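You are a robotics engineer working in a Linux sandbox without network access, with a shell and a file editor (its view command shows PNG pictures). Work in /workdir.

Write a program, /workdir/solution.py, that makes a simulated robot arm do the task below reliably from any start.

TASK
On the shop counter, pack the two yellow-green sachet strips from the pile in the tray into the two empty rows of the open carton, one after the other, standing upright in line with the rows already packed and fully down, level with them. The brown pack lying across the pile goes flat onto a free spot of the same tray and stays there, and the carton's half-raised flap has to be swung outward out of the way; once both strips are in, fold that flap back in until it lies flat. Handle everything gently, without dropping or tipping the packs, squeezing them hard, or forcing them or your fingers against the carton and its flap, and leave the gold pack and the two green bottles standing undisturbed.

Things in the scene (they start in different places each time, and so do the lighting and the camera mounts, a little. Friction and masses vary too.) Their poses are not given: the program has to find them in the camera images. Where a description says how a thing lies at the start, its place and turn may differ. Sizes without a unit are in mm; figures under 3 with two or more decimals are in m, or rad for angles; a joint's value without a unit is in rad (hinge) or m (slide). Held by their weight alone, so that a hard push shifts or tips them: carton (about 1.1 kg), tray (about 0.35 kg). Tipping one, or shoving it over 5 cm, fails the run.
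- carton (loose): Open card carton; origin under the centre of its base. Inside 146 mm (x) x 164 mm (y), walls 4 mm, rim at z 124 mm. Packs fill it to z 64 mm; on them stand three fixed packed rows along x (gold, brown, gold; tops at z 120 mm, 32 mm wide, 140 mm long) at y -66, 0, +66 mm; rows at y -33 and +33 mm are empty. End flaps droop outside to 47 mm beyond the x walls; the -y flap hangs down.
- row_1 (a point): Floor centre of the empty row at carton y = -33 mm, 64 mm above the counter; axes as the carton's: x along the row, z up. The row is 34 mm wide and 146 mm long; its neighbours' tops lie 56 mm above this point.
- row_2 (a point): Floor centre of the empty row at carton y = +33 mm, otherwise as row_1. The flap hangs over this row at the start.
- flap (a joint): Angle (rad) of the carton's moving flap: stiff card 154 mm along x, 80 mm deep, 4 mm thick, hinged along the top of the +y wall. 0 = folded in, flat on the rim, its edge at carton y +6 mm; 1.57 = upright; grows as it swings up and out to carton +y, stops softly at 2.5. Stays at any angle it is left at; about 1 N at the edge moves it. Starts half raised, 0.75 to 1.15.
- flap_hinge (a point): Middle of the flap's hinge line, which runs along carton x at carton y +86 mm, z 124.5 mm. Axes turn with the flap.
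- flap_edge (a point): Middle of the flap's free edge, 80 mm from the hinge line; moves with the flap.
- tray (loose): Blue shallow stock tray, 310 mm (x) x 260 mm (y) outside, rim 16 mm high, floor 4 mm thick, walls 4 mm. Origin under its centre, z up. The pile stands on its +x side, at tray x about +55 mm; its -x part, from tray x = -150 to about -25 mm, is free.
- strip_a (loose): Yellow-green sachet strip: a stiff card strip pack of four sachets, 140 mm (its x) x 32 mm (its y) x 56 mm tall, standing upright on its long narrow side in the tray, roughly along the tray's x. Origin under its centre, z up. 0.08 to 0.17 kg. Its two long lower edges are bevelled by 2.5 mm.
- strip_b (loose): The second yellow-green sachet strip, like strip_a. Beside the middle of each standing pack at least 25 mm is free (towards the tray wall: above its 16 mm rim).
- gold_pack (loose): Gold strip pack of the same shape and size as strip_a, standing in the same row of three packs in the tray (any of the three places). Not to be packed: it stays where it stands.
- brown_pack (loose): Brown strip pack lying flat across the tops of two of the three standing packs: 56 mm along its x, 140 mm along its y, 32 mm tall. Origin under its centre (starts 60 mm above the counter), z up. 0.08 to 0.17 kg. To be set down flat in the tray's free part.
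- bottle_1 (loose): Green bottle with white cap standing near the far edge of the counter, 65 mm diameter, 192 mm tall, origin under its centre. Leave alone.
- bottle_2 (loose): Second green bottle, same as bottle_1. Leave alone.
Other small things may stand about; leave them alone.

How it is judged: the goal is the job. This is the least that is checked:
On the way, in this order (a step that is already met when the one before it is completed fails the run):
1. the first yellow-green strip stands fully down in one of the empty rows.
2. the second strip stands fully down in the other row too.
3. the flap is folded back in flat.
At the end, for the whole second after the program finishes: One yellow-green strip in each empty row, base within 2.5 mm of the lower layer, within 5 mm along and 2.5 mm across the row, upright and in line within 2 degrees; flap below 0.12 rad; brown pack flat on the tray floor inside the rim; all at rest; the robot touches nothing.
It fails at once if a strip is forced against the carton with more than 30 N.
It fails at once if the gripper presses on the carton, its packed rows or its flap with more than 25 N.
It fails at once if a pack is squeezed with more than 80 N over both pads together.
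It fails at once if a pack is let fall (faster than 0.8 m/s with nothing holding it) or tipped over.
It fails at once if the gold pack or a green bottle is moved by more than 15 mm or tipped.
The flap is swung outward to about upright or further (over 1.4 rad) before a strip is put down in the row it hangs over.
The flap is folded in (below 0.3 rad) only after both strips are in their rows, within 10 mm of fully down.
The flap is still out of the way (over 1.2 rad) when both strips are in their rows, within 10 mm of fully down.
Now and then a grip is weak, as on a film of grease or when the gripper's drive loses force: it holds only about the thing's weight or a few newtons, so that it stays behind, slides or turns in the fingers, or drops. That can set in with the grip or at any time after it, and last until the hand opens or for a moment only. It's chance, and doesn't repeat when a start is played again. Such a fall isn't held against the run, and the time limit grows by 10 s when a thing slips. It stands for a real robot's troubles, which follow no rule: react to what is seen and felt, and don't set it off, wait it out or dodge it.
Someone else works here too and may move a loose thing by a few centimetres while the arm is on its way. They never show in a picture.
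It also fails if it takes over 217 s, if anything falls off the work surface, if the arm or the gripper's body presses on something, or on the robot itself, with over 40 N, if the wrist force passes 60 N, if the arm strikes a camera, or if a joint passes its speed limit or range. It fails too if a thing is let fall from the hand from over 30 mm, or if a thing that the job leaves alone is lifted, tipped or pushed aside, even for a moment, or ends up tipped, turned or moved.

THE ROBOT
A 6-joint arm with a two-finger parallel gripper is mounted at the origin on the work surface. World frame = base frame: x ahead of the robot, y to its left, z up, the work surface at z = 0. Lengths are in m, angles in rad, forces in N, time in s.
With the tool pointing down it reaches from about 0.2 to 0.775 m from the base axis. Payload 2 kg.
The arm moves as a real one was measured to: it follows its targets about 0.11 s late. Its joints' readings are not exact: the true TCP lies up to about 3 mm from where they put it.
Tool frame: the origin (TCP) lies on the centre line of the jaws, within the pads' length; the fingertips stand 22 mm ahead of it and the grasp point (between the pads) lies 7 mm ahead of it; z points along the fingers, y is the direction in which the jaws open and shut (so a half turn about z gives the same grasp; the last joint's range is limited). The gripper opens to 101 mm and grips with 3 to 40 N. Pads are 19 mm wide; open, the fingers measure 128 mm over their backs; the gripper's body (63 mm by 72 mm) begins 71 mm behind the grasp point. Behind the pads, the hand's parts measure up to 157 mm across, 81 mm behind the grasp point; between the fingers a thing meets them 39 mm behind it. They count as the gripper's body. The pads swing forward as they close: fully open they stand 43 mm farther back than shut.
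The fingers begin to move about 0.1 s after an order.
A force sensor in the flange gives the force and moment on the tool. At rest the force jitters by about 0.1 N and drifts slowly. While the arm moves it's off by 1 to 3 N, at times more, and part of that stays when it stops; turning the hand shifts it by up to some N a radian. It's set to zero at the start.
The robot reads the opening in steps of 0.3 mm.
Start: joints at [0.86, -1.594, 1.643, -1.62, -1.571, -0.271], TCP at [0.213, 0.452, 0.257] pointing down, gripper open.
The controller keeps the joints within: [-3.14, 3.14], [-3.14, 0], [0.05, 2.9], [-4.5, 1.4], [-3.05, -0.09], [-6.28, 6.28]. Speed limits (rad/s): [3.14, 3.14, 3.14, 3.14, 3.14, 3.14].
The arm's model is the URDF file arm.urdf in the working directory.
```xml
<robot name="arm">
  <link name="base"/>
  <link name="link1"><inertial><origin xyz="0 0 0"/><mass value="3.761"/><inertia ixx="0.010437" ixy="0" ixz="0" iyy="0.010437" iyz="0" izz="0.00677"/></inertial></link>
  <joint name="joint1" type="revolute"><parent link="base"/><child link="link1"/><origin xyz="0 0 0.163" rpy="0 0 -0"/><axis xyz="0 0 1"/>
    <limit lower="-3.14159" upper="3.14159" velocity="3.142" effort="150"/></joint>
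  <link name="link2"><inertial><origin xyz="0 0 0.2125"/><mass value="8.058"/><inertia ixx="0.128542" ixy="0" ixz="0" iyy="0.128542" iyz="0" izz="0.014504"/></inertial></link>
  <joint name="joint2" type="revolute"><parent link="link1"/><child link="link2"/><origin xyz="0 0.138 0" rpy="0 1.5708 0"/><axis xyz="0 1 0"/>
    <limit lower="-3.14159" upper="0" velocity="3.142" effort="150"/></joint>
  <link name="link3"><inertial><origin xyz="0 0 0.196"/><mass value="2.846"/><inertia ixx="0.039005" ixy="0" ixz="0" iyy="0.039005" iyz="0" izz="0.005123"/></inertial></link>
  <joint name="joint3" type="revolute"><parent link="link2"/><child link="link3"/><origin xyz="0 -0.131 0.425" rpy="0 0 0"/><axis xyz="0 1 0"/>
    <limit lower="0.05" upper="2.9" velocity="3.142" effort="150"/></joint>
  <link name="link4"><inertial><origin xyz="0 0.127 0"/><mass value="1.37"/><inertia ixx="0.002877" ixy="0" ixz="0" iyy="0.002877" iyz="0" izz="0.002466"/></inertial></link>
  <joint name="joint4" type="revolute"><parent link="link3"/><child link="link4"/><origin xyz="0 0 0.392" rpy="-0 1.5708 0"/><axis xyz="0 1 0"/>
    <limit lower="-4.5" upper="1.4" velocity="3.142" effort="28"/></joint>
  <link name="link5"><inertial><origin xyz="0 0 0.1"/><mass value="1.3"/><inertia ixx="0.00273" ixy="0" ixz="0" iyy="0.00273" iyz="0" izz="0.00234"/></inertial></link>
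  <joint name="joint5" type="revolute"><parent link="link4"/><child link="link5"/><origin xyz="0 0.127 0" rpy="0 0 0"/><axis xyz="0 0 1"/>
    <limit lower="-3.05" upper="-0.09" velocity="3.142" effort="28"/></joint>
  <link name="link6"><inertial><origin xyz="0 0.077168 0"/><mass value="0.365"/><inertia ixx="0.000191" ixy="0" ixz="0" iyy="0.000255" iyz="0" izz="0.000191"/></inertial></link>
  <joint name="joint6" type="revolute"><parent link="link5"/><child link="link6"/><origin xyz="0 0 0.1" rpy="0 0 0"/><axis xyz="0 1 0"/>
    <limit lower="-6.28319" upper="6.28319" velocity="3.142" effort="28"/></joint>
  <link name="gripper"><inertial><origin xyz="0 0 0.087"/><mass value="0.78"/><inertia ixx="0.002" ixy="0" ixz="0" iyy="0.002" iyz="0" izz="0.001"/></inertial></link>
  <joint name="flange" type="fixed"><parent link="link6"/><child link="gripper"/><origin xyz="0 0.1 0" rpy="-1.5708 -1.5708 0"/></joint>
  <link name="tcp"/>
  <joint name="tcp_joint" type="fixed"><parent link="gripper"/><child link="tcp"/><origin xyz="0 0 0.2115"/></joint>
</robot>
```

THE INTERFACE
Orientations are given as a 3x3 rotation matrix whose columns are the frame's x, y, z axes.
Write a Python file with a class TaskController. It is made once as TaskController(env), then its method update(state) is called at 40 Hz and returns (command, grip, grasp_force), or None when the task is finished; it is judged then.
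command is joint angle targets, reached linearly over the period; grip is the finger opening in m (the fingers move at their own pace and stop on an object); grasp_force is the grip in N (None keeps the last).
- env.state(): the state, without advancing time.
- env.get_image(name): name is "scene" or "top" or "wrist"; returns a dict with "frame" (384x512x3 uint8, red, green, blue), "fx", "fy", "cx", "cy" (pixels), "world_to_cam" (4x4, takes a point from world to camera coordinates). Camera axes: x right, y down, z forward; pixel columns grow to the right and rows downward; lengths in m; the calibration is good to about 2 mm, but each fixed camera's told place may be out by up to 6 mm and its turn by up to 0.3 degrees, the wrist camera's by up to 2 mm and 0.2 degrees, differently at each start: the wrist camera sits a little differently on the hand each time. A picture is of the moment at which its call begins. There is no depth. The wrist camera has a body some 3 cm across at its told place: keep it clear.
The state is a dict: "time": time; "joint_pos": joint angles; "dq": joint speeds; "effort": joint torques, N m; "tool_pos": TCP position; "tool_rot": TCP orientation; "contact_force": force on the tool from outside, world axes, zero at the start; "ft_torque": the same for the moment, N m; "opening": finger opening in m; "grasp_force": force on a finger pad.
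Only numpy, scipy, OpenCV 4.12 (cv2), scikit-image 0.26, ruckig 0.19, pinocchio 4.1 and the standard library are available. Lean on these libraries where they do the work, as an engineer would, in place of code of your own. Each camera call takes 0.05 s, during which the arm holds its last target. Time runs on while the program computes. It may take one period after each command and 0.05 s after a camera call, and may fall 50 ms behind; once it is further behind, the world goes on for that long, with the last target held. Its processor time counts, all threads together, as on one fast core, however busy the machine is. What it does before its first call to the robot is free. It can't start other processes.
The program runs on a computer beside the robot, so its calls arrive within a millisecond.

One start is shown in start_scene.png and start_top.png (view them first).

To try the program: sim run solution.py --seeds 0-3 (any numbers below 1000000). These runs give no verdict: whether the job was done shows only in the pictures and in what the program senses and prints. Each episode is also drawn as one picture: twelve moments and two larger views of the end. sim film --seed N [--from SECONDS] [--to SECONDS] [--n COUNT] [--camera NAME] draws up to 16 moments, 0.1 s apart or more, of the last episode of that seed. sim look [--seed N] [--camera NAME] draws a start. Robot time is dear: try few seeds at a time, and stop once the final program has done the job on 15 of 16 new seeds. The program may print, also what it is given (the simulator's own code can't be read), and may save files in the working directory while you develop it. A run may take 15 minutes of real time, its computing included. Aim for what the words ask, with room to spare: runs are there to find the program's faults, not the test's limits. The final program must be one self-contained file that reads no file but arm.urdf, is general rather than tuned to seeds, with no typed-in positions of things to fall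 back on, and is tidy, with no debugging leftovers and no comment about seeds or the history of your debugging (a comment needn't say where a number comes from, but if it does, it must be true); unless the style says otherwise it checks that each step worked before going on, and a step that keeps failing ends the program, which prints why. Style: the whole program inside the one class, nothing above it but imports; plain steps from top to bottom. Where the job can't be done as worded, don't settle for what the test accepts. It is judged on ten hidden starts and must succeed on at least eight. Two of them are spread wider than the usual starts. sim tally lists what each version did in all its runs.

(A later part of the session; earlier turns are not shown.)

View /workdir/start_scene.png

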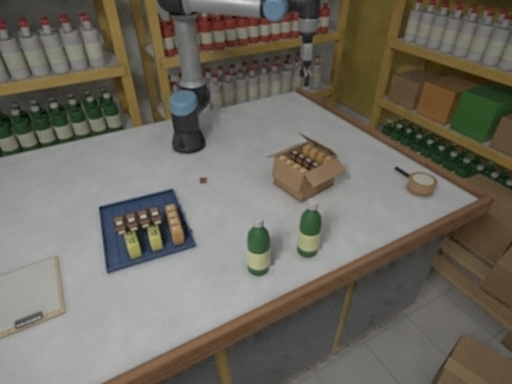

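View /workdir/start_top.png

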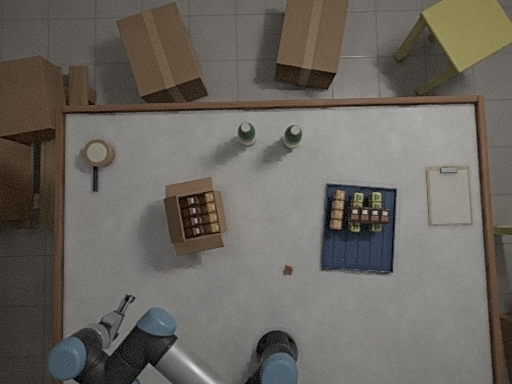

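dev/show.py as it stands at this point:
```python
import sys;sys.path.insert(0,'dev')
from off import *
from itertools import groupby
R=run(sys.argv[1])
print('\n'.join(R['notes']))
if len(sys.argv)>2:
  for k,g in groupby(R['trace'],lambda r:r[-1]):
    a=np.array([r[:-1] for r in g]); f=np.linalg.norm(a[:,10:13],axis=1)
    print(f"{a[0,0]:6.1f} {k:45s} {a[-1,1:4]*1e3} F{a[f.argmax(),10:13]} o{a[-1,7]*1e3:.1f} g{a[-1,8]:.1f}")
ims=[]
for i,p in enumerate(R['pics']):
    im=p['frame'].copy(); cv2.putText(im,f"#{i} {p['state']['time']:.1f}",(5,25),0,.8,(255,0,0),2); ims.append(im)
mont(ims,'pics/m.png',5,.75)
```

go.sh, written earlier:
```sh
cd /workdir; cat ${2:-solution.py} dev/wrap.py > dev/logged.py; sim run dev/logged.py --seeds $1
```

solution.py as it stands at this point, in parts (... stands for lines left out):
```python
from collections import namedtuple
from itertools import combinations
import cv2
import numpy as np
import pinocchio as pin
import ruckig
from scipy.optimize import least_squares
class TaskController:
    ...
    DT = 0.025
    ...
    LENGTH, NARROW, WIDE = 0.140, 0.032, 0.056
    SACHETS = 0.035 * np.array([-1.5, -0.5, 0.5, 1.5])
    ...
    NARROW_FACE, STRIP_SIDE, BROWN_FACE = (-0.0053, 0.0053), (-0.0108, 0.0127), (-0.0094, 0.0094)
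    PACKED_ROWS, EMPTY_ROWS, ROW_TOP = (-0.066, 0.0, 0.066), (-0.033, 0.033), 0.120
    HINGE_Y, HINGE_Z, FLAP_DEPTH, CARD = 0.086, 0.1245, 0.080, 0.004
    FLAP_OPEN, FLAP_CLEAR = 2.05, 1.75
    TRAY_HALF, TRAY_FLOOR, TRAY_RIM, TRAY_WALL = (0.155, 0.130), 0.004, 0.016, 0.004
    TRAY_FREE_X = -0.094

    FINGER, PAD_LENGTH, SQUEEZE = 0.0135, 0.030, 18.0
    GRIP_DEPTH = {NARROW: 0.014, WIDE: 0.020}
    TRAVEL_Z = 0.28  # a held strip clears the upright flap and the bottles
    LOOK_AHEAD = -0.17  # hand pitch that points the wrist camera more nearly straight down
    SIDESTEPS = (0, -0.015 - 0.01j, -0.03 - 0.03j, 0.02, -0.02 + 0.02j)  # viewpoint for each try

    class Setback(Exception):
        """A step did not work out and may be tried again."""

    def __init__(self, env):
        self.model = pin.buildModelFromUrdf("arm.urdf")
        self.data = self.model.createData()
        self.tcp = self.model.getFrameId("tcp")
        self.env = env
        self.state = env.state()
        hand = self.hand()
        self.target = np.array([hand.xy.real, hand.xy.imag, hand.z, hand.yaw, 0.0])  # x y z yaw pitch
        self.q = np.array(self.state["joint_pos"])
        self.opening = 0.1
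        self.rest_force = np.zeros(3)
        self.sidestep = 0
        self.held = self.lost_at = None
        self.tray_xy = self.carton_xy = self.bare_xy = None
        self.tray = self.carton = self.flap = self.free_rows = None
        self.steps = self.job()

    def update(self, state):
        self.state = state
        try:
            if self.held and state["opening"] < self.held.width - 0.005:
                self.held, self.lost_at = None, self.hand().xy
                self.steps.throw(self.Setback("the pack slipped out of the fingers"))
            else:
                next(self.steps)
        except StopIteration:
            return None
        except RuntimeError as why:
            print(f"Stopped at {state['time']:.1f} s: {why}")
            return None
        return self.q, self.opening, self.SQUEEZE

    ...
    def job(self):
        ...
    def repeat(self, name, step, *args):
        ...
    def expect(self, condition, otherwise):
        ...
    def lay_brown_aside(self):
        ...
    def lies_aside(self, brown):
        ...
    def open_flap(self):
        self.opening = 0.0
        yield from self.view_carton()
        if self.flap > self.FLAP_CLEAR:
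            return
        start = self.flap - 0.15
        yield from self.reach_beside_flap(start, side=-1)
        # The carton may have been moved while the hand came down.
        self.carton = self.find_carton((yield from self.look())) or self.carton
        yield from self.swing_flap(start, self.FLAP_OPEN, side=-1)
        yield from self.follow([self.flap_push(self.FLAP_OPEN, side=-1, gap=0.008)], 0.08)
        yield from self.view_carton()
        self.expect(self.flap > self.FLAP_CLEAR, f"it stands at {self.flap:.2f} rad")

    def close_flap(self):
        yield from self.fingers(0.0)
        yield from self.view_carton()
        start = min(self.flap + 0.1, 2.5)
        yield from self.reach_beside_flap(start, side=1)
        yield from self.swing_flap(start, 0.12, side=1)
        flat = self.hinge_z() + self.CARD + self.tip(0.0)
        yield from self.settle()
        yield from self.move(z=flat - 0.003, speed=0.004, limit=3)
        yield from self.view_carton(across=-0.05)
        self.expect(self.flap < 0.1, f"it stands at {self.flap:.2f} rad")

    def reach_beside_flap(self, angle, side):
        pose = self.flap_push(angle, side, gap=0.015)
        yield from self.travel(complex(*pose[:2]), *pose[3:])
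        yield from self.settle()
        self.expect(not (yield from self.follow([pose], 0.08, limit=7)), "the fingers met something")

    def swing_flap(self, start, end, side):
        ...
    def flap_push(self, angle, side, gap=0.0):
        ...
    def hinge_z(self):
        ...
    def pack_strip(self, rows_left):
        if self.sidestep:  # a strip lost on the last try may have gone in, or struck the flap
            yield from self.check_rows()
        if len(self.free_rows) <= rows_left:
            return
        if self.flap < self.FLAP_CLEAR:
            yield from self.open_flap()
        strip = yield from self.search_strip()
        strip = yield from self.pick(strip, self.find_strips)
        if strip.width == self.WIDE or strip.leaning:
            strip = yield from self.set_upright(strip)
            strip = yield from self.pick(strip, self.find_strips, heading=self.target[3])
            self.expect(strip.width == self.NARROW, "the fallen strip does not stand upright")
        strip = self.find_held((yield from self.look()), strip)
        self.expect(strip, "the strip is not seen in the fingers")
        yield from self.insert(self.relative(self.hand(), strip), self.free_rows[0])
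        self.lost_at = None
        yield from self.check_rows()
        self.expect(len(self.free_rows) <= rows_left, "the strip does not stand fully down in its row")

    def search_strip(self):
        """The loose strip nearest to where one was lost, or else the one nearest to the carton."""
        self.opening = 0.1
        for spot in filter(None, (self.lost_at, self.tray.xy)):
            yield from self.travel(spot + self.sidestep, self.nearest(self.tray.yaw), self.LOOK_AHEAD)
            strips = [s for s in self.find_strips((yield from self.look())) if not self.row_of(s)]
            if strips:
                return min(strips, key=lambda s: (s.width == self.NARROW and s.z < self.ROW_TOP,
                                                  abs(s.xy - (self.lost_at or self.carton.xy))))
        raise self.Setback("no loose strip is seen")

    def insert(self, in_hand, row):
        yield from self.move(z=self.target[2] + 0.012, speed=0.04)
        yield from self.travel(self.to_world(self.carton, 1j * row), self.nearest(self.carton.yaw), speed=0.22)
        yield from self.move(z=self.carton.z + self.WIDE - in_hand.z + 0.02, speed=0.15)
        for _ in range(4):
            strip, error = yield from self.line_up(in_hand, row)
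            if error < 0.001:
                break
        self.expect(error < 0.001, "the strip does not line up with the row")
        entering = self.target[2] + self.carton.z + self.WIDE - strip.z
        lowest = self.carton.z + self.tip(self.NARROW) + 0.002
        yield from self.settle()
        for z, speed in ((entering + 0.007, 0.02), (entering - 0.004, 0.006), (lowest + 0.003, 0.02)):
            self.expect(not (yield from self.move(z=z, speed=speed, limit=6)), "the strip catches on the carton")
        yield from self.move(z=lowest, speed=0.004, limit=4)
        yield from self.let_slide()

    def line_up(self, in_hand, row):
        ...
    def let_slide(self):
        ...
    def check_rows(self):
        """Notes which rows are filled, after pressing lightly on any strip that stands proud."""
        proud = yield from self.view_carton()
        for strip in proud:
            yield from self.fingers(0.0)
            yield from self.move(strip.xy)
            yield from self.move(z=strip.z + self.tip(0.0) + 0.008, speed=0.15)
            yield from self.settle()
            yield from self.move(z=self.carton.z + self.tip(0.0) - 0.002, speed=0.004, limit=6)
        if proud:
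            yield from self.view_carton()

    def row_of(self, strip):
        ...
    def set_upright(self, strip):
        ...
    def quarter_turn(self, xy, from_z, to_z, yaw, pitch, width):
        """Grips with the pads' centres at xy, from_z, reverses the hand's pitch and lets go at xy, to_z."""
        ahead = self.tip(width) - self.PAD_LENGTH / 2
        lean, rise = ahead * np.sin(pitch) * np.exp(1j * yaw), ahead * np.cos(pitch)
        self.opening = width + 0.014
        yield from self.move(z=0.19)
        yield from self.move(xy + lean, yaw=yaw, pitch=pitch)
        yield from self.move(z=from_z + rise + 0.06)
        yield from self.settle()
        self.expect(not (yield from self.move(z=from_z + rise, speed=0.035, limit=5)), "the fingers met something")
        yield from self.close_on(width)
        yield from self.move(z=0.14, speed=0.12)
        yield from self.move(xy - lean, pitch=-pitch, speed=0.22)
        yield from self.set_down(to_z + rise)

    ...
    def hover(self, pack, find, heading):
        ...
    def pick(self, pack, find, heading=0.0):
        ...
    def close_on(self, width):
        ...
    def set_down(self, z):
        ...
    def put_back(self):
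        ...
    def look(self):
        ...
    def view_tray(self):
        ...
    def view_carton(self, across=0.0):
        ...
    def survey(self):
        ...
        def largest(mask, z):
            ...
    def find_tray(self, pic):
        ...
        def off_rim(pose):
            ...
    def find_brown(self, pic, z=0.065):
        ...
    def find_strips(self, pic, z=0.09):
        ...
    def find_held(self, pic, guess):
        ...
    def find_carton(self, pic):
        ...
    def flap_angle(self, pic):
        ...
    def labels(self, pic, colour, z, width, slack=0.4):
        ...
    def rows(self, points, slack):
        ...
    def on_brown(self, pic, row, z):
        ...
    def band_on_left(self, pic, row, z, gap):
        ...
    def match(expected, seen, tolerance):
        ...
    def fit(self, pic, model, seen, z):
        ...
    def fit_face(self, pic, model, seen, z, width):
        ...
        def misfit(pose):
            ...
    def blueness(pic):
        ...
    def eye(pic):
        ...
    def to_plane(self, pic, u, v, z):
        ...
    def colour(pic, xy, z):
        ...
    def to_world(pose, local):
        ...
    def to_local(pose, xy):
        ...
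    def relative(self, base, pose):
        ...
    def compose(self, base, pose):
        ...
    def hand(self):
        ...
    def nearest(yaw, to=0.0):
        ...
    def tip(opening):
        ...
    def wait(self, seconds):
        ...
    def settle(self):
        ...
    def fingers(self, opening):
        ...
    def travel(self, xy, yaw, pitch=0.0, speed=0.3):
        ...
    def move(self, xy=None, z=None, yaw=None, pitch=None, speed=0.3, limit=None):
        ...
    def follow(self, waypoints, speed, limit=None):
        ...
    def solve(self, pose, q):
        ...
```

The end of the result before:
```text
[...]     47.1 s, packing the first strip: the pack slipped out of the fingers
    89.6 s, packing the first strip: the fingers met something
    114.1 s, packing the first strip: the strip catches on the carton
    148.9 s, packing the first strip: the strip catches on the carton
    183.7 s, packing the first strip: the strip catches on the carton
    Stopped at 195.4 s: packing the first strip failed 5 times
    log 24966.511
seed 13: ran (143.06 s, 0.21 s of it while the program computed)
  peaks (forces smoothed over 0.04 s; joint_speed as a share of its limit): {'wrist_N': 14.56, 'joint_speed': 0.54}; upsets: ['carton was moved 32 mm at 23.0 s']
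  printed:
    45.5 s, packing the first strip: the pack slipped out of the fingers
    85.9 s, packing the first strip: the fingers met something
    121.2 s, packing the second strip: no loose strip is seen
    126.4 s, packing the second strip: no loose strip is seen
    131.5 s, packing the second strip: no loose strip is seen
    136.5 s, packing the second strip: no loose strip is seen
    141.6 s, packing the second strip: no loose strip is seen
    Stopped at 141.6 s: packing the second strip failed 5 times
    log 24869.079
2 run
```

```bash
cd /workdir; python dev/show.py 24966.511 1 | grep -v settle | awk '$1>45 && $1<125'; cp pics/m.png pics/m1.png; python dev/show.py 24869.079 1 | grep -v settle | awk '$1>45 && $1<122'; sim film --seed 13 --from 62 --to 88 --n 16
```

View /workdir/pics/m.png

View /workdir/pics/m1.png

```text
48.8 #10 find_carton (506.3,171.3,120.0,-7.52)
48.8 #10 flap_angle 2.0300000000000002
48.8 #10 find_strips ['(501.0,131.3,146.2,172.50 W LEAN)']
50.1 #11 find_strips ['(500.3,131.3,146.0,172.43 W LEAN)']
52.0 #12 find_strips ['(500.6,131.5,145.8,172.36 W LEAN)']
71.4 #13 find_strips ['(104.6,-496.3,32.1,-123.54 W)']
93.8 #14 find_carton (506.2,172.8,121.4,-7.57)
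93.8 #14 flap_angle 2.02
93.8 #14 find_strips []
97.3 #15 find_strips []
100.4 #16 find_strips ['(688.5,-115.0,59.9,8.86)']
102.8 #17 find_strips ['(689.9,-116.4,60.9,8.77)']
107.1 #18 find_held (689.9,-114.8,60.9,8.82) in hand (0.1,1.6,-4.8,0.05)
112.1 #19 find_held (503.7,141.5,210.7,-7.43) in hand (-0.2,1.5,4.9,0.14)
112.1 #19 find_carton (506.5,172.8,120.5,-7.53)
112.7 #20 find_held (503.0,140.8,210.3,-7.66) in hand (-0.3,1.6,4.4,0.00)
112.7 #20 find_carton (506.1,172.5,120.3,-7.52)
113.4 #21 find_held (502.0,139.6,210.7,-7.50) in hand (-0.1,1.6,4.8,0.03)
113.4 #21 find_carton (506.2,172.6,120.3,-7.37)
  46.5 pack_strip/insert/insert/move/follow          [502.21 138.23 237.07] F[ 0.33  0.72 -2.8 ] o27.5 g0.0
  47.1 pack_strip/check_rows/view_carton/travel/move/follow [464.13 163.35 280.13] F[ 1.02  1.08 -3.03] o20.0 g0.0
  48.8 pack_strip/search_strip/travel/move/follow    [486.33 129.28 280.03] F[-0.27  0.79  0.99] o99.5 g0.0
  50.1 pack_strip/pick/hover/move/follow             [500.04 131.32 191.14] F[-0.41 -1.08  1.39] o73.9 g0.0
  52.0 pack_strip/pick/move/follow                   [500.34 131.36 188.  ] F[ 0.18 -0.02  0.31] o73.9 g0.0
  52.6 pack_strip/pick/move/follow                   [500.63 131.47 139.2 ] F[0.06 1.03 0.25] o73.9 g0.0
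  55.6 pack_strip/pick/close_on                      [500.77 130.99 138.51] F[-2.92 -4.04  7.59] o61.8 g17.0
  56.3 pack_strip/pick/close_on/fingers/wait         [500.78 131.   138.53] F[-2.67 -4.    6.74] o61.8 g17.0
  56.6 pack_strip/set_upright/travel/move/follow     [ 102.83 -492.03  279.75] F[-2.64 -3.82  6.79] o61.5 g20.1
  62.0 pack_strip/set_upright/set_down/move/follow   [ 101.69 -493.68   86.28] F[-2.03 -1.   -1.46] o61.5 g20.1
  64.0 pack_strip/set_upright/set_down/move/follow   [ 101.64 -493.94   30.35] F[0.59 0.97 4.33] o61.5 g20.3
  67.4 pack_strip/set_upright/set_down/fingers/wait  [ 101.66 -493.97   30.74] F[0.37 1.45 7.61] o68.0 g0.0
  67.7 pack_strip/set_upright/set_down/move/follow   [ 101.66 -494.18   68.54] F[-0.18 -0.9   1.06] o68.0 g0.0
  68.4 pack_strip/set_upright/hover/move/follow      [ 101.66 -493.91   72.75] F[ 3.5  -0.24  0.81] o73.9 g0.0
  71.4 pack_strip/set_upright/quarter_turn/move/follow [ 122.75 -468.65   82.54] F[-0.22 -1.07  2.47] o69.9 g0.0
  74.8 pack_strip/set_upright/quarter_turn/move/follow [ 122.82 -468.79   21.94] F[-0.75  0.52  0.21] o69.9 g0.0
  76.7 pack_strip/set_upright/quarter_turn/close_on  [ 122.85 -468.81   20.16] F[ 0.3  -0.16  0.02] o58.0 g0.0
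  77.2 pack_strip/set_upright/quarter_turn/close_on/fingers/wait [ 122.79 -468.88   20.31] F[0.18 0.32 1.87] o55.8 g18.1
  77.6 pack_strip/set_upright/quarter_turn/move/follow [ 124.75 -465.7   139.53] F[ 0.12 -0.07 -2.58] o55.8 g18.9
  81.1 pack_strip/set_upright/quarter_turn/set_down/move/follow [ 124.79 -465.68  139.62] F[ 0.59  1.   -0.91] o55.8 g18.9
  81.5 pack_strip/set_upright/quarter_turn/set_down/move/follow [ 124.97 -465.55  105.9 ] F[-0.74  0.36  3.1 ] o55.8 g19.1
  84.8 pack_strip/set_upright/quarter_turn/set_down/fingers/wait [ 124.98 -465.55  106.13] F[-1.14  0.16  4.61] o68.0 g0.0
  85.2 pack_strip/set_upright/quarter_turn/set_down/move/follow [ 124.96 -465.71  143.85] F[-0.84  0.1   1.26] o68.0 g0.0
  85.9 pack_strip/set_upright/quarter_turn/move/follow [ 144.32 -473.42  170.11] F[-1.93  3.08 -0.23] o54.9 g20.8
  88.8 pack_strip/set_upright/quarter_turn/move/follow [ 144.09 -473.57  147.88] F[ 0.76 -2.06 23.92] o54.9 g22.2
  89.6 pack_strip/check_rows/view_carton/travel/move/follow [445.27 142.96 279.94] F[ 1.78 -2.52 30.23] o54.9 g21.0
  93.8 pack_strip/search_strip/travel/move/follow    [  73.22 -521.05  279.81] F[1.2  1.61 1.56] o99.8 g0.0
  97.3 pack_strip/search_strip/travel/move/follow    [ 601.26 -181.99  279.9 ] F[-1.96 -1.12 -0.08] o99.8 g0.0
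 100.4 pack_strip/pick/hover/move/follow             [ 688.33 -114.95  103.95] F[0.69 1.46 0.74] o42.1 g0.0
 102.8 pack_strip/pick/move/follow                   [ 689.16 -115.63  101.96] F[-0.24  0.11 -0.08] o42.1 g0.0
 103.5 pack_strip/pick/move/follow                   [ 689.93 -116.36   66.63] F[ 0.51 -0.21 -0.57] o42.1 g0.0
 106.0 pack_strip/pick/close_on                      [ 689.93 -116.41   65.5 ] F[ 0.13 -0.82  0.54] o34.0 g0.1
 106.4 pack_strip/pick/close_on/fingers/wait         [ 689.99 -116.43   65.62] F[-0.05 -0.58  2.12] o31.5 g16.6
 107.1 pack_strip/insert/insert/move/follow          [ 689.91 -116.34   75.57] F[ 0.18  0.58 -3.73] o31.5 g16.5
 107.7 pack_strip/insert/insert/travel/move/follow   [503.77 137.65 280.12] F[ 0.06  0.5  -4.8 ] o31.5 g16.5
 110.9 pack_strip/insert/insert/move/follow          [503.42 140.02 208.08] F[-6.21 -0.19 40.7 ] o31.5 g22.2
 112.1 pack_strip/insert/insert/line_up/move/follow  [503.41 139.5  205.88] F[10.88  5.35 -6.99] o31.5 g21.3
 112.7 pack_strip/insert/insert/line_up/move/follow  [502.47 138.56 205.92] F[ 0.25 -0.82  0.54] o31.5 g21.3
 113.4 pack_strip/insert/insert/line_up/move/follow  [501.92 138.17 205.93] F[ 0.23 -0.07 -0.22] o31.5 g21.3
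 113.9 pack_strip/insert/insert/move/follow          [501.87 138.13 205.75] F[-3.05  0.24  5.52] o31.5 g21.4
 114.1 put_back/travel/move/follow                   [ 688.09 -114.1   279.74] F[ -7.18  -1.6  -39.89] o31.5 g16.6
 116.9 put_back/set_down/move/follow                 [ 689.67 -116.28  127.27] F[ -7.18  -1.9  -38.99] o31.5 g16.6
 118.6 put_back/set_down/move/follow                 [ 690.   -116.38   60.53] F[-0.54  0.12  3.2 ] o31.5 g16.9
 124.6 put_back/set_down/fingers/wait                [ 689.91 -116.35   60.58] F[-0.75  0.15  3.66] o44.0 g0.0
 124.9 put_back/set_down/move/follow                 [ 690.1  -116.4    98.43] F[ 0.3  -0.17  1.06] o44.0 g0.0
46.6 #10 find_carton (425.8,-179.4,120.9,-5.07)
46.6 #10 flap_angle 1.99
46.6 #10 find_strips ['(428.3,-169.6,153.3,-7.78 W)']
47.8 #11 find_strips ['(427.8,-170.1,153.7,-7.82 W)']
49.7 #12 find_strips ['(428.8,-170.2,154.0,-7.84 W)']
66.5 #13 find_strips ['(101.2,-468.9,33.9,-122.82 W)']
89.0 #14 find_carton (425.9,-179.0,120.8,-4.98)
89.0 #14 flap_angle 1.99
89.0 #14 find_strips []
91.3 #15 find_strips []
95.2 #16 find_strips ['(634.3,280.8,62.2,-10.95)']
97.6 #17 find_strips ['(635.5,281.2,62.8,-10.86)']
101.8 #18 find_held (635.6,280.5,62.6,-11.00) in hand (0.1,-0.8,-4.9,-0.14)
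107.8 #19 find_held (423.0,-212.5,196.9,-5.08) in hand (0.1,-0.7,-4.7,-0.10)
107.8 #19 find_carton (426.0,-180.0,121.2,-4.67)
118.5 #20 find_carton (425.8,-179.1,120.8,-5.07)
118.5 #20 flap_angle 1.99
118.5 #20 find_strips ['(425.0,-212.4,121.2,-4.44)']
121.2 #21 find_strips []
  45.4 pack_strip/insert/insert/move/follow          [ 423.25 -211.71  279.98] F[-0.36  0.23 -1.92] o27.5 g0.0
  45.5 pack_strip/check_rows/view_carton/travel/move/follow [ 383.66 -188.42  280.19] F[-0.17 -0.71 -2.4 ] o20.0 g0.0
  46.6 pack_strip/search_strip/travel/move/follow    [ 406.76 -220.29  279.93] F[-1.7   0.07  0.35] o94.8 g0.0
  47.8 pack_strip/pick/hover/move/follow             [ 427.69 -169.98  198.75] F[0.73 0.68 1.16] o73.9 g0.0
  49.7 pack_strip/pick/move/follow                   [ 428.13 -170.13  195.72] F[-0.19 -0.15  0.35] o73.9 g0.0
  50.3 pack_strip/pick/move/follow                   [ 428.77 -170.21  147.42] F[0.5  0.69 0.29] o73.9 g0.0
  53.3 pack_strip/pick/close_on                      [ 428.77 -170.21  146.31] F[0.15 0.25 0.43] o58.3 g0.0
  53.9 pack_strip/pick/close_on/fingers/wait         [ 428.85 -170.23  146.45] F[-0.2   0.76  2.64] o55.5 g18.4
  54.3 pack_strip/set_upright/travel/move/follow     [ 103.75 -468.09  279.87] F[ 3.01 -3.11 -0.71] o55.5 g19.0
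  58.6 pack_strip/set_upright/set_down/move/follow   [ 102.13 -469.37   86.3 ] F[ 3.01 -3.63 -1.33] o55.5 g19.0
  60.6 pack_strip/set_upright/set_down/move/follow   [ 102.11 -469.65   26.66] F[0.11 0.52 4.51] o55.5 g19.4
  64.7 pack_strip/set_upright/set_down/fingers/wait  [ 102.13 -469.69   26.89] F[0.21 0.81 5.75] o68.0 g0.0
  65.1 pack_strip/set_upright/set_down/move/follow   [ 102.14 -469.89   64.63] F[-0.07 -0.05  1.84] o68.0 g0.0
  65.8 pack_strip/set_upright/hover/move/follow      [ 102.11 -469.71   72.26] F[-0.03 -0.06  1.21] o73.9 g0.0
  66.5 pack_strip/set_upright/quarter_turn/move/follow [ 119.06 -440.99   84.11] F[ 1.85  2.64 -1.02] o69.9 g0.0
  69.9 pack_strip/set_upright/quarter_turn/move/follow [ 119.14 -441.13   23.76] F[-0.74 -0.46 -0.53] o69.9 g0.0
  71.8 pack_strip/set_upright/quarter_turn/close_on  [ 119.15 -441.16   22.  ] F[-0.43 -0.26 -0.19] o58.0 g0.0
  72.3 pack_strip/set_upright/quarter_turn/close_on/fingers/wait [ 119.15 -441.16   22.03] F[-0.12  0.51  1.7 ] o55.8 g11.3
  72.7 pack_strip/set_upright/quarter_turn/move/follow [ 121.06 -438.01  139.58] F[-3.29 -4.7  -1.17] o55.5 g24.0
  76.1 pack_strip/set_upright/quarter_turn/set_down/move/follow [ 121.09 -438.03  139.64] F[-2.74 -4.31 -1.09] o55.5 g24.0
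  76.5 pack_strip/set_upright/quarter_turn/set_down/move/follow [ 121.25 -437.89  102.82] F[-0.78 -0.42  3.98] o55.5 g24.2
  81.1 pack_strip/set_upright/quarter_turn/set_down/fingers/wait [ 121.26 -437.91  102.98] F[-1.04 -0.56  5.51] o68.0 g0.0
  81.4 pack_strip/set_upright/quarter_turn/set_down/move/follow [ 121.24 -438.03  140.68] F[0.03 0.02 1.45] o68.0 g0.0
  82.1 pack_strip/set_upright/quarter_turn/move/follow [ 140.71 -445.51  171.39] F[1.96 4.2  0.17] o50.5 g18.2
  85.1 pack_strip/set_upright/quarter_turn/move/follow [ 140.76 -445.6   148.58] F[2.45 0.08 7.41] o50.5 g19.1
  85.9 pack_strip/check_rows/view_carton/travel/move/follow [ 364.1  -208.45  280.06] F[ 3.65  0.83 20.99] o50.5 g19.0
  89.0 pack_strip/search_strip/travel/move/follow    [  74.43 -497.29  279.84] F[1.39 1.14 1.73] o99.8 g0.0
  91.3 pack_strip/search_strip/travel/move/follow    [544.02 231.25 279.84] F[-1.38 -1.46  0.88] o99.8 g0.0
  95.2 pack_strip/pick/hover/move/follow             [634.08 280.7  106.95] F[0.69 0.14 2.19] o42.1 g0.0
  97.6 pack_strip/pick/move/follow                   [634.75 280.88 104.14] F[ 0.11 -0.22 -0.12] o42.1 g0.0
  98.2 pack_strip/pick/move/follow                   [635.54 281.16  68.49] F[0.31 0.17 0.44] o42.1 g0.0
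 100.7 pack_strip/pick/close_on                      [635.53 281.16  67.32] F[-0.41  0.11 -0.33] o34.0 g0.0
 101.1 pack_strip/pick/close_on/fingers/wait         [635.59 281.19  67.49] F[-0.44 -0.01  1.59] o31.2 g16.6
 101.8 pack_strip/insert/insert/move/follow          [635.47 281.14  77.38] F[ 0.39  0.37 -3.97] o31.2 g16.6
 102.4 pack_strip/insert/insert/travel/move/follow   [ 423.88 -209.88  279.84] F[ 0.74 -0.26 -4.87] o31.2 g16.6
 106.6 pack_strip/insert/insert/move/follow          [ 422.83 -211.75  204.39] F[ 0.38 -0.15 -4.04] o31.2 g16.6
 107.8 pack_strip/insert/insert/line_up/move/follow  [ 423.11 -212.    201.59] F[-0.27 -0.06  0.14] o31.2 g16.6
 108.4 pack_strip/insert/insert/move/follow          [ 423.29 -212.18  141.97] F[ 0.25 -0.72 -0.39] o31.2 g16.6
 113.7 pack_strip/insert/insert/let_slide            [ 423.28 -212.19  141.66] F[ 0.03 -0.48 -0.1 ] o31.8 g0.5
 116.2 pack_strip/insert/insert/let_slide/fingers/wait [ 423.36 -212.23  141.75] F[ 0.17 -0.07  1.55] o39.9 g0.0
 116.5 pack_strip/check_rows/view_carton/travel/move/follow [ 368.79 -207.74  280.15] F[-0.81  0.38  1.91] o39.9 g0.0
 118.5 pack_strip/search_strip/travel/move/follow    [574.56 261.45 279.91] F[-1.17 -1.21  0.99] o99.8 g0.0
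 121.2 pack_strip/check_rows/view_carton/travel/move/follow [ 381.84 -184.37  279.97] F[-0.06  2.93 -0.6 ] o99.8 g0.0
picture: /workdir/pics/part_1_13.png
```

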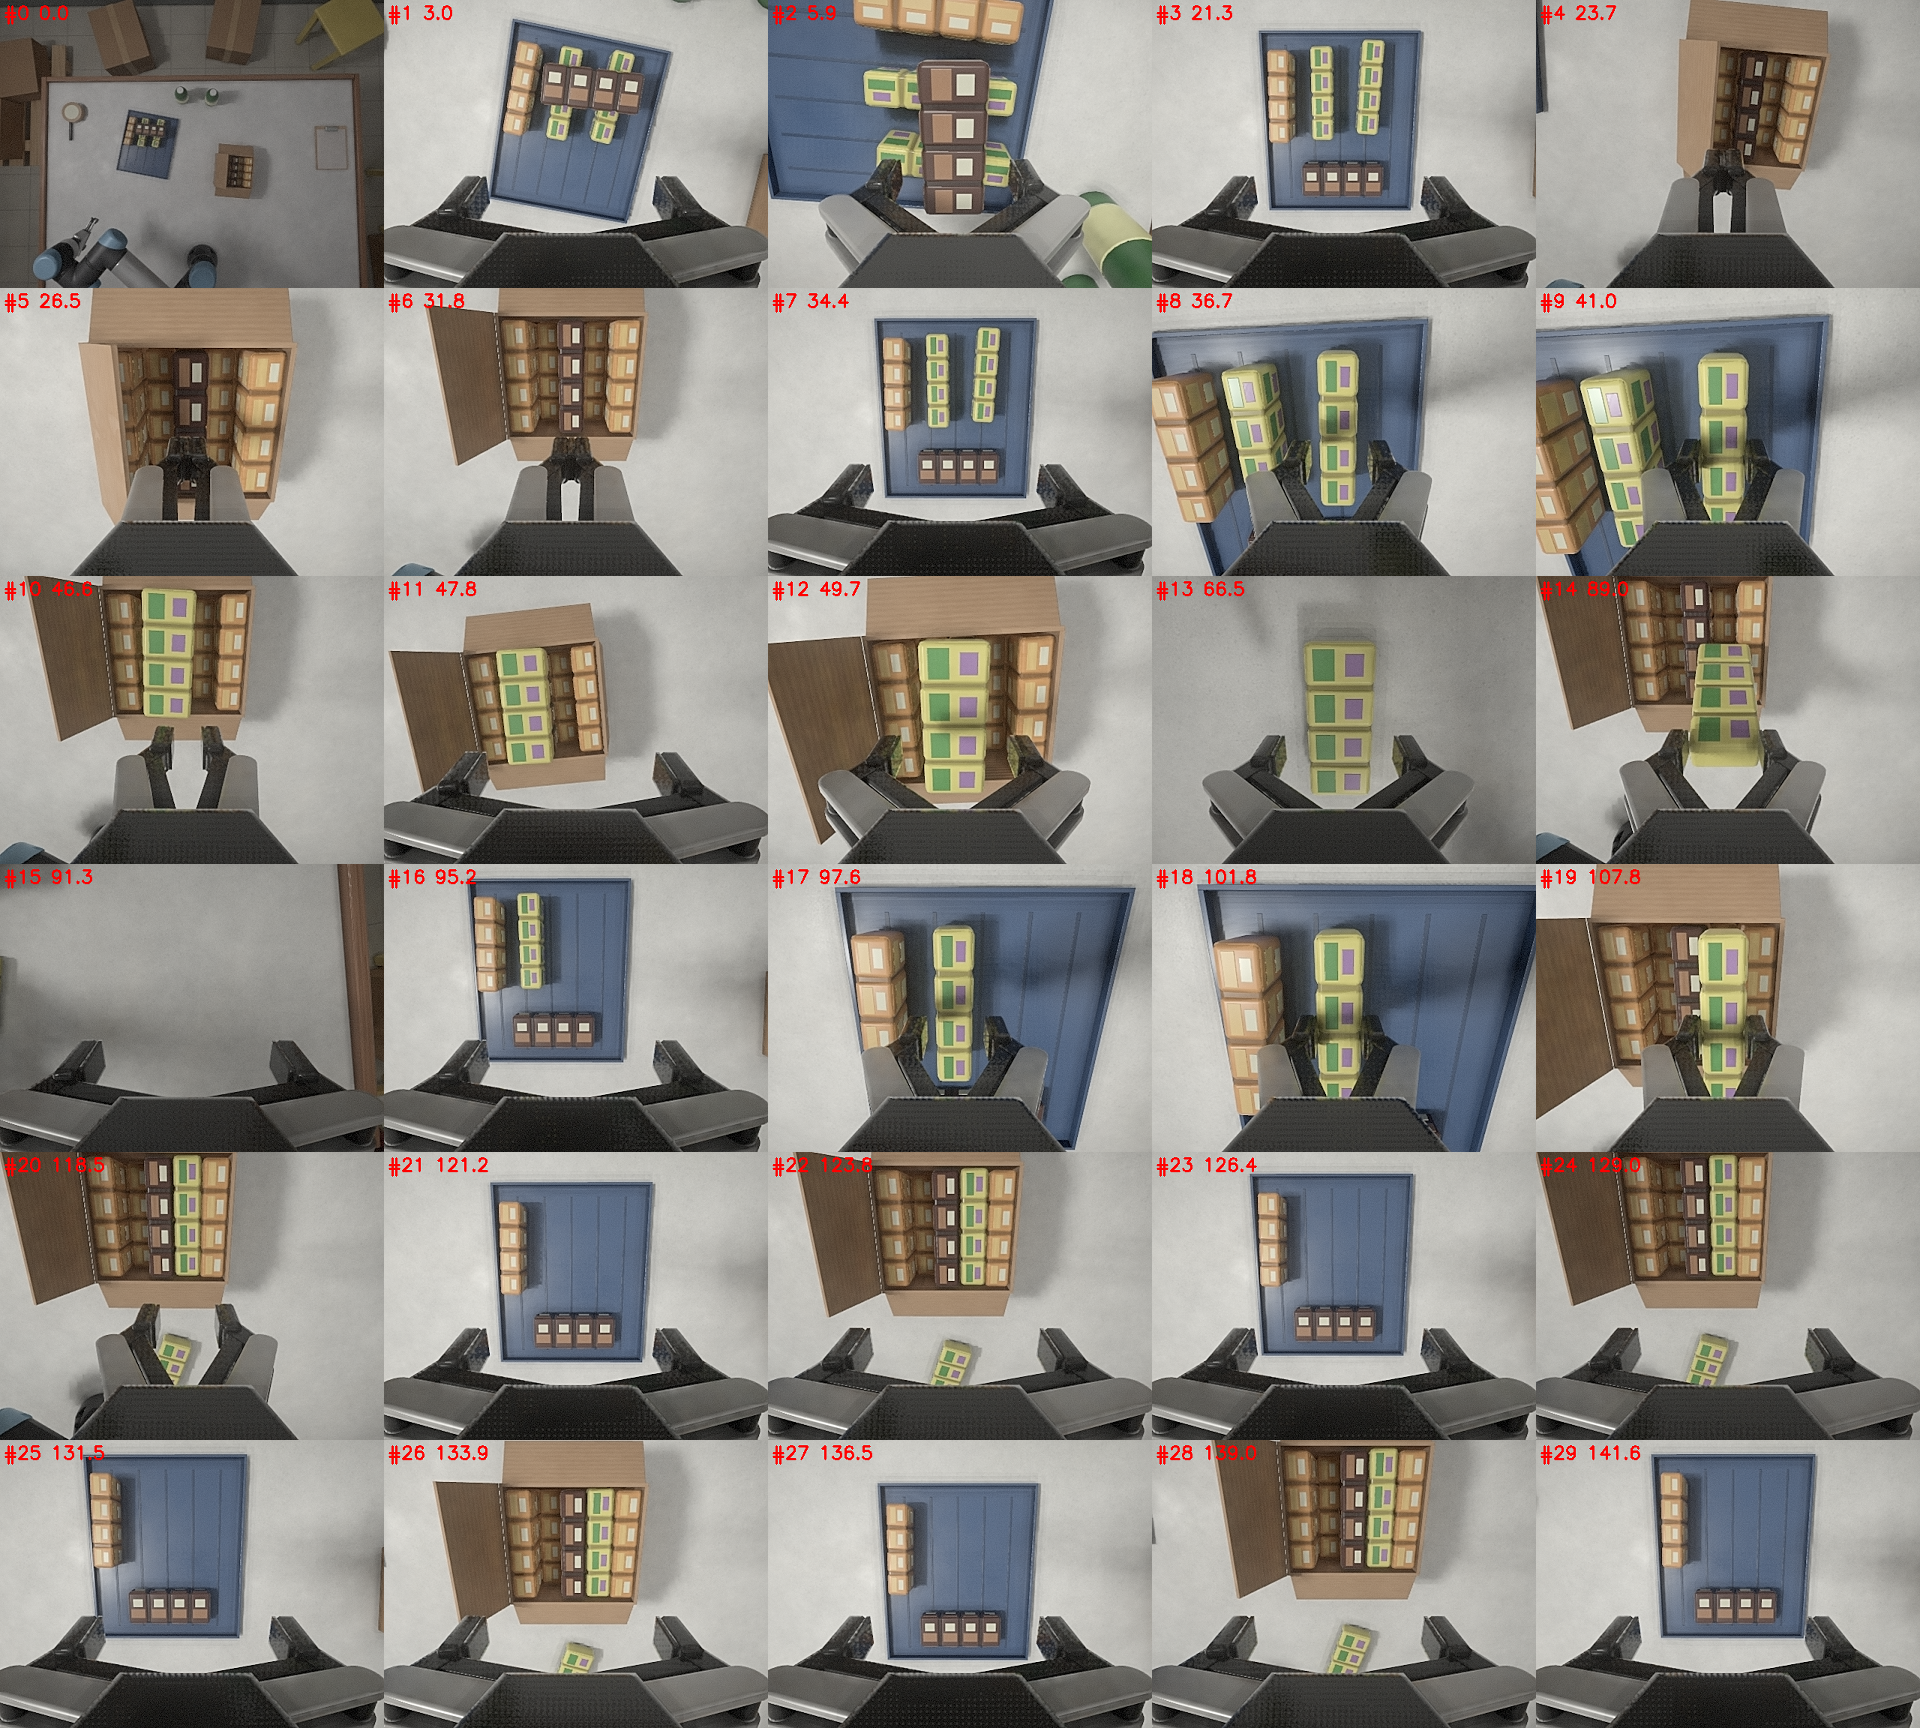

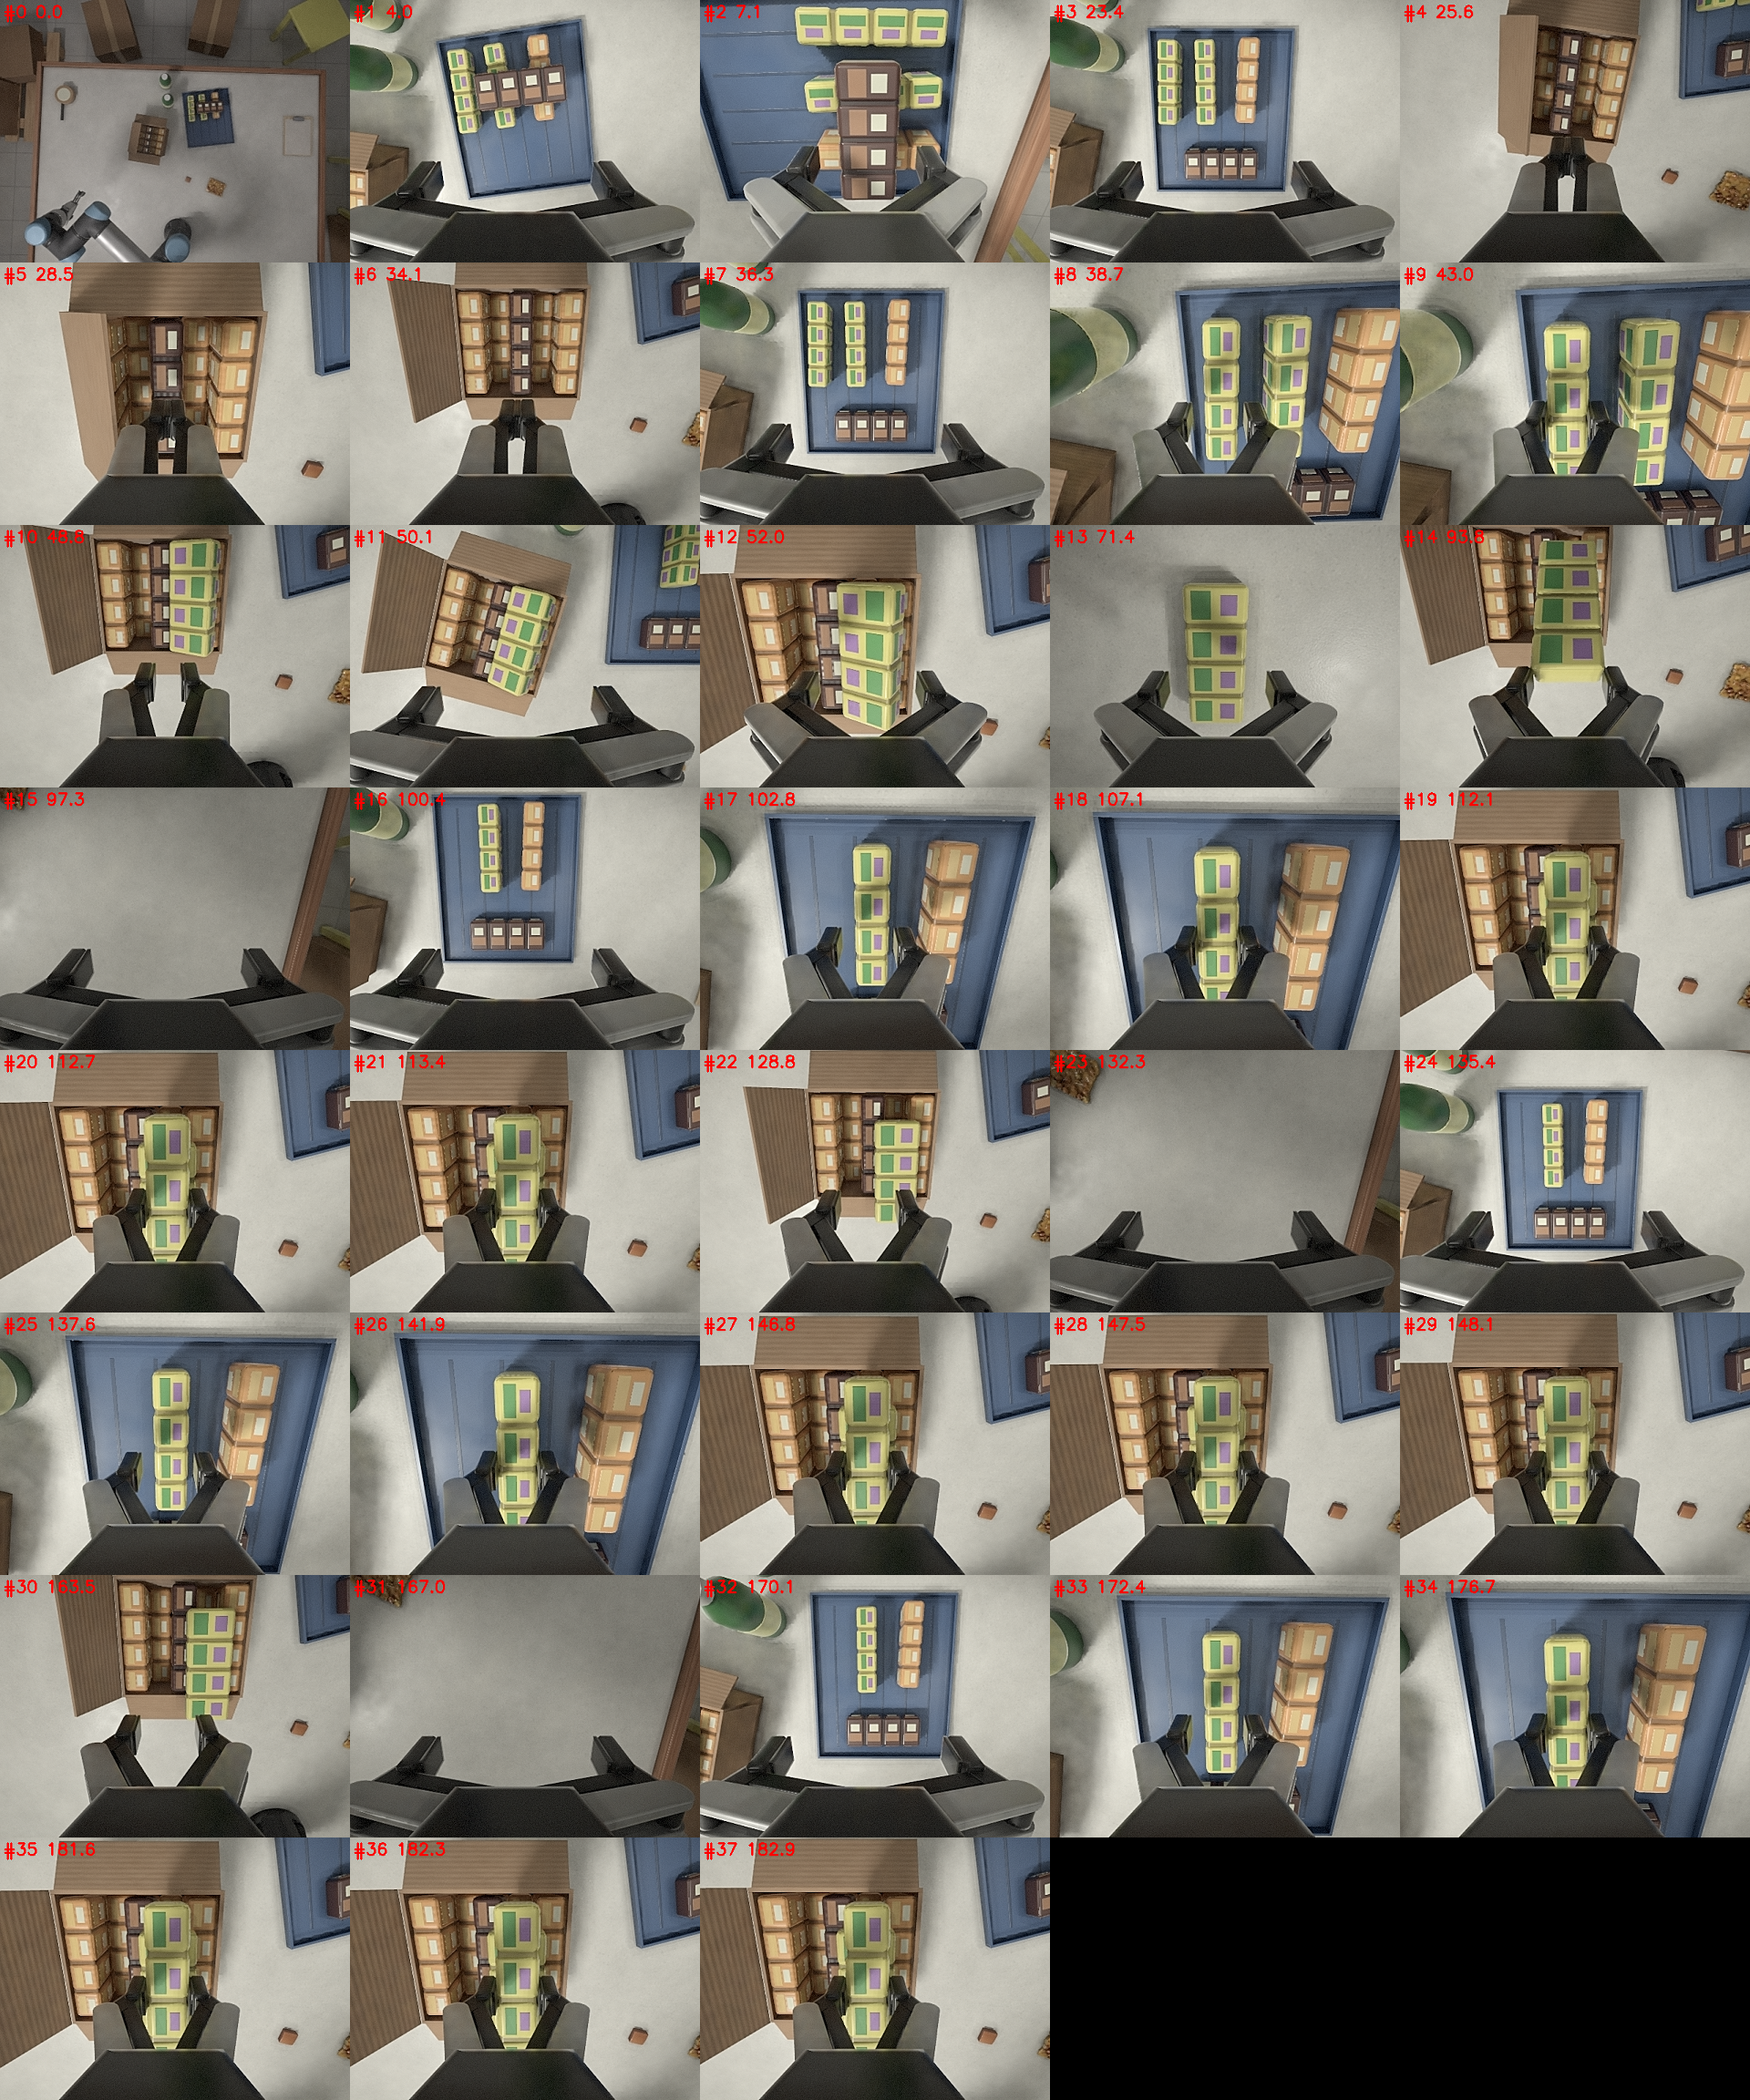

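```bash
cd /workdir; python - <<'E'
s=open('solution.py').read()
def rep(a,b):
    global s
    assert a in s,a
    s=s.replace(a,b)
rep('''        self.opening = width + 0.014
        yield from self.move(z=0.19)
''','''        yield from self.move(z=0.19)
        self.opening = width + 0.014
''')
rep("SIDESTEPS = (0, -0.015 - 0.01j, -0.03 - 0.03j, 0.02, -0.02 + 0.02j)","SIDESTEPS = (0, 0.012 - 0.015j, -0.015 + 0.01j, 0.025, -0.025 - 0.025j)")
rep('''        self.opening = 0.0
        yield from self.view_carton()
        if self.flap > self.FLAP_CLEAR:''','''        yield from self.view_carton()
        if self.flap > self.FLAP_CLEAR:''')
rep('''        yield from self.fingers(0.0)
        yield from self.view_carton()
        start''','''        yield from self.view_carton()
        start''')
rep('''        pose = self.flap_push(angle, side, gap=0.015)
        yield from self.travel''','''        pose = self.flap_push(angle, side, gap=0.015)
        self.opening = 0.0
        yield from self.travel''')
rep("        self.lost_at = None\n        yield from self.check_rows()","        yield from self.check_rows()")
rep('''        """The loose strip nearest to where one was lost, or else the one nearest to the carton."""
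        self.opening = 0.1
        for spot in filter(None, (self.lost_at, self.tray.xy)):
''','''        """The loose strip to take next: a fallen one if any is seen, or else the one nearest to the carton."""
        spots = [self.tray.xy]
        if self.lost_at:
            inward = -0.15 * self.lost_at / abs(self.lost_at)
            spots = [self.lost_at, self.tray.xy, *(self.lost_at + inward * turn for turn in (1, 0.3 + 1j, 0.3 - 1j))]
        self.opening = 0.1
        for spot in spots:
''')
rep('''        yield from self.move(z=self.carton.z + self.WIDE - in_hand.z + 0.02, speed=0.15)
''','''        blocked = yield from self.move(z=self.carton.z + self.WIDE - in_hand.z + 0.02, speed=0.12, limit=15)
        self.expect(not blocked, "something is in the way over the carton")
''')
open('solution.py','w').write(s)
E
cat solution.py dev/drop.py > dev/d.py; sh dev/go.sh 10,13 dev/d.py | grep -v drawn | tee /tmp/o
```

```text
seed 10: ran (170.88 s, 0.26 s of it while the program computed)
  peaks (forces smoothed over 0.04 s; joint_speed as a share of its limit): {'wrist_N': 5.69, 'joint_speed': 0.53}
  printed:
    47.2 s, packing the first strip: the pack slipped out of the fingers
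    Done at 169.4 s
    log 25267.267
seed 13: ran (167.35 s, 0.3 s of it while the program computed)
  peaks (forces smoothed over 0.04 s; joint_speed as a share of its limit): {'wrist_N': 5.16, 'joint_speed': 0.54}; upsets: ['carton was moved 32 mm at 23.9 s']
  printed:
    46.4 s, packing the first strip: the pack slipped out of the fingers
    Done at 165.8 s
    log 25258.582
2 run
```

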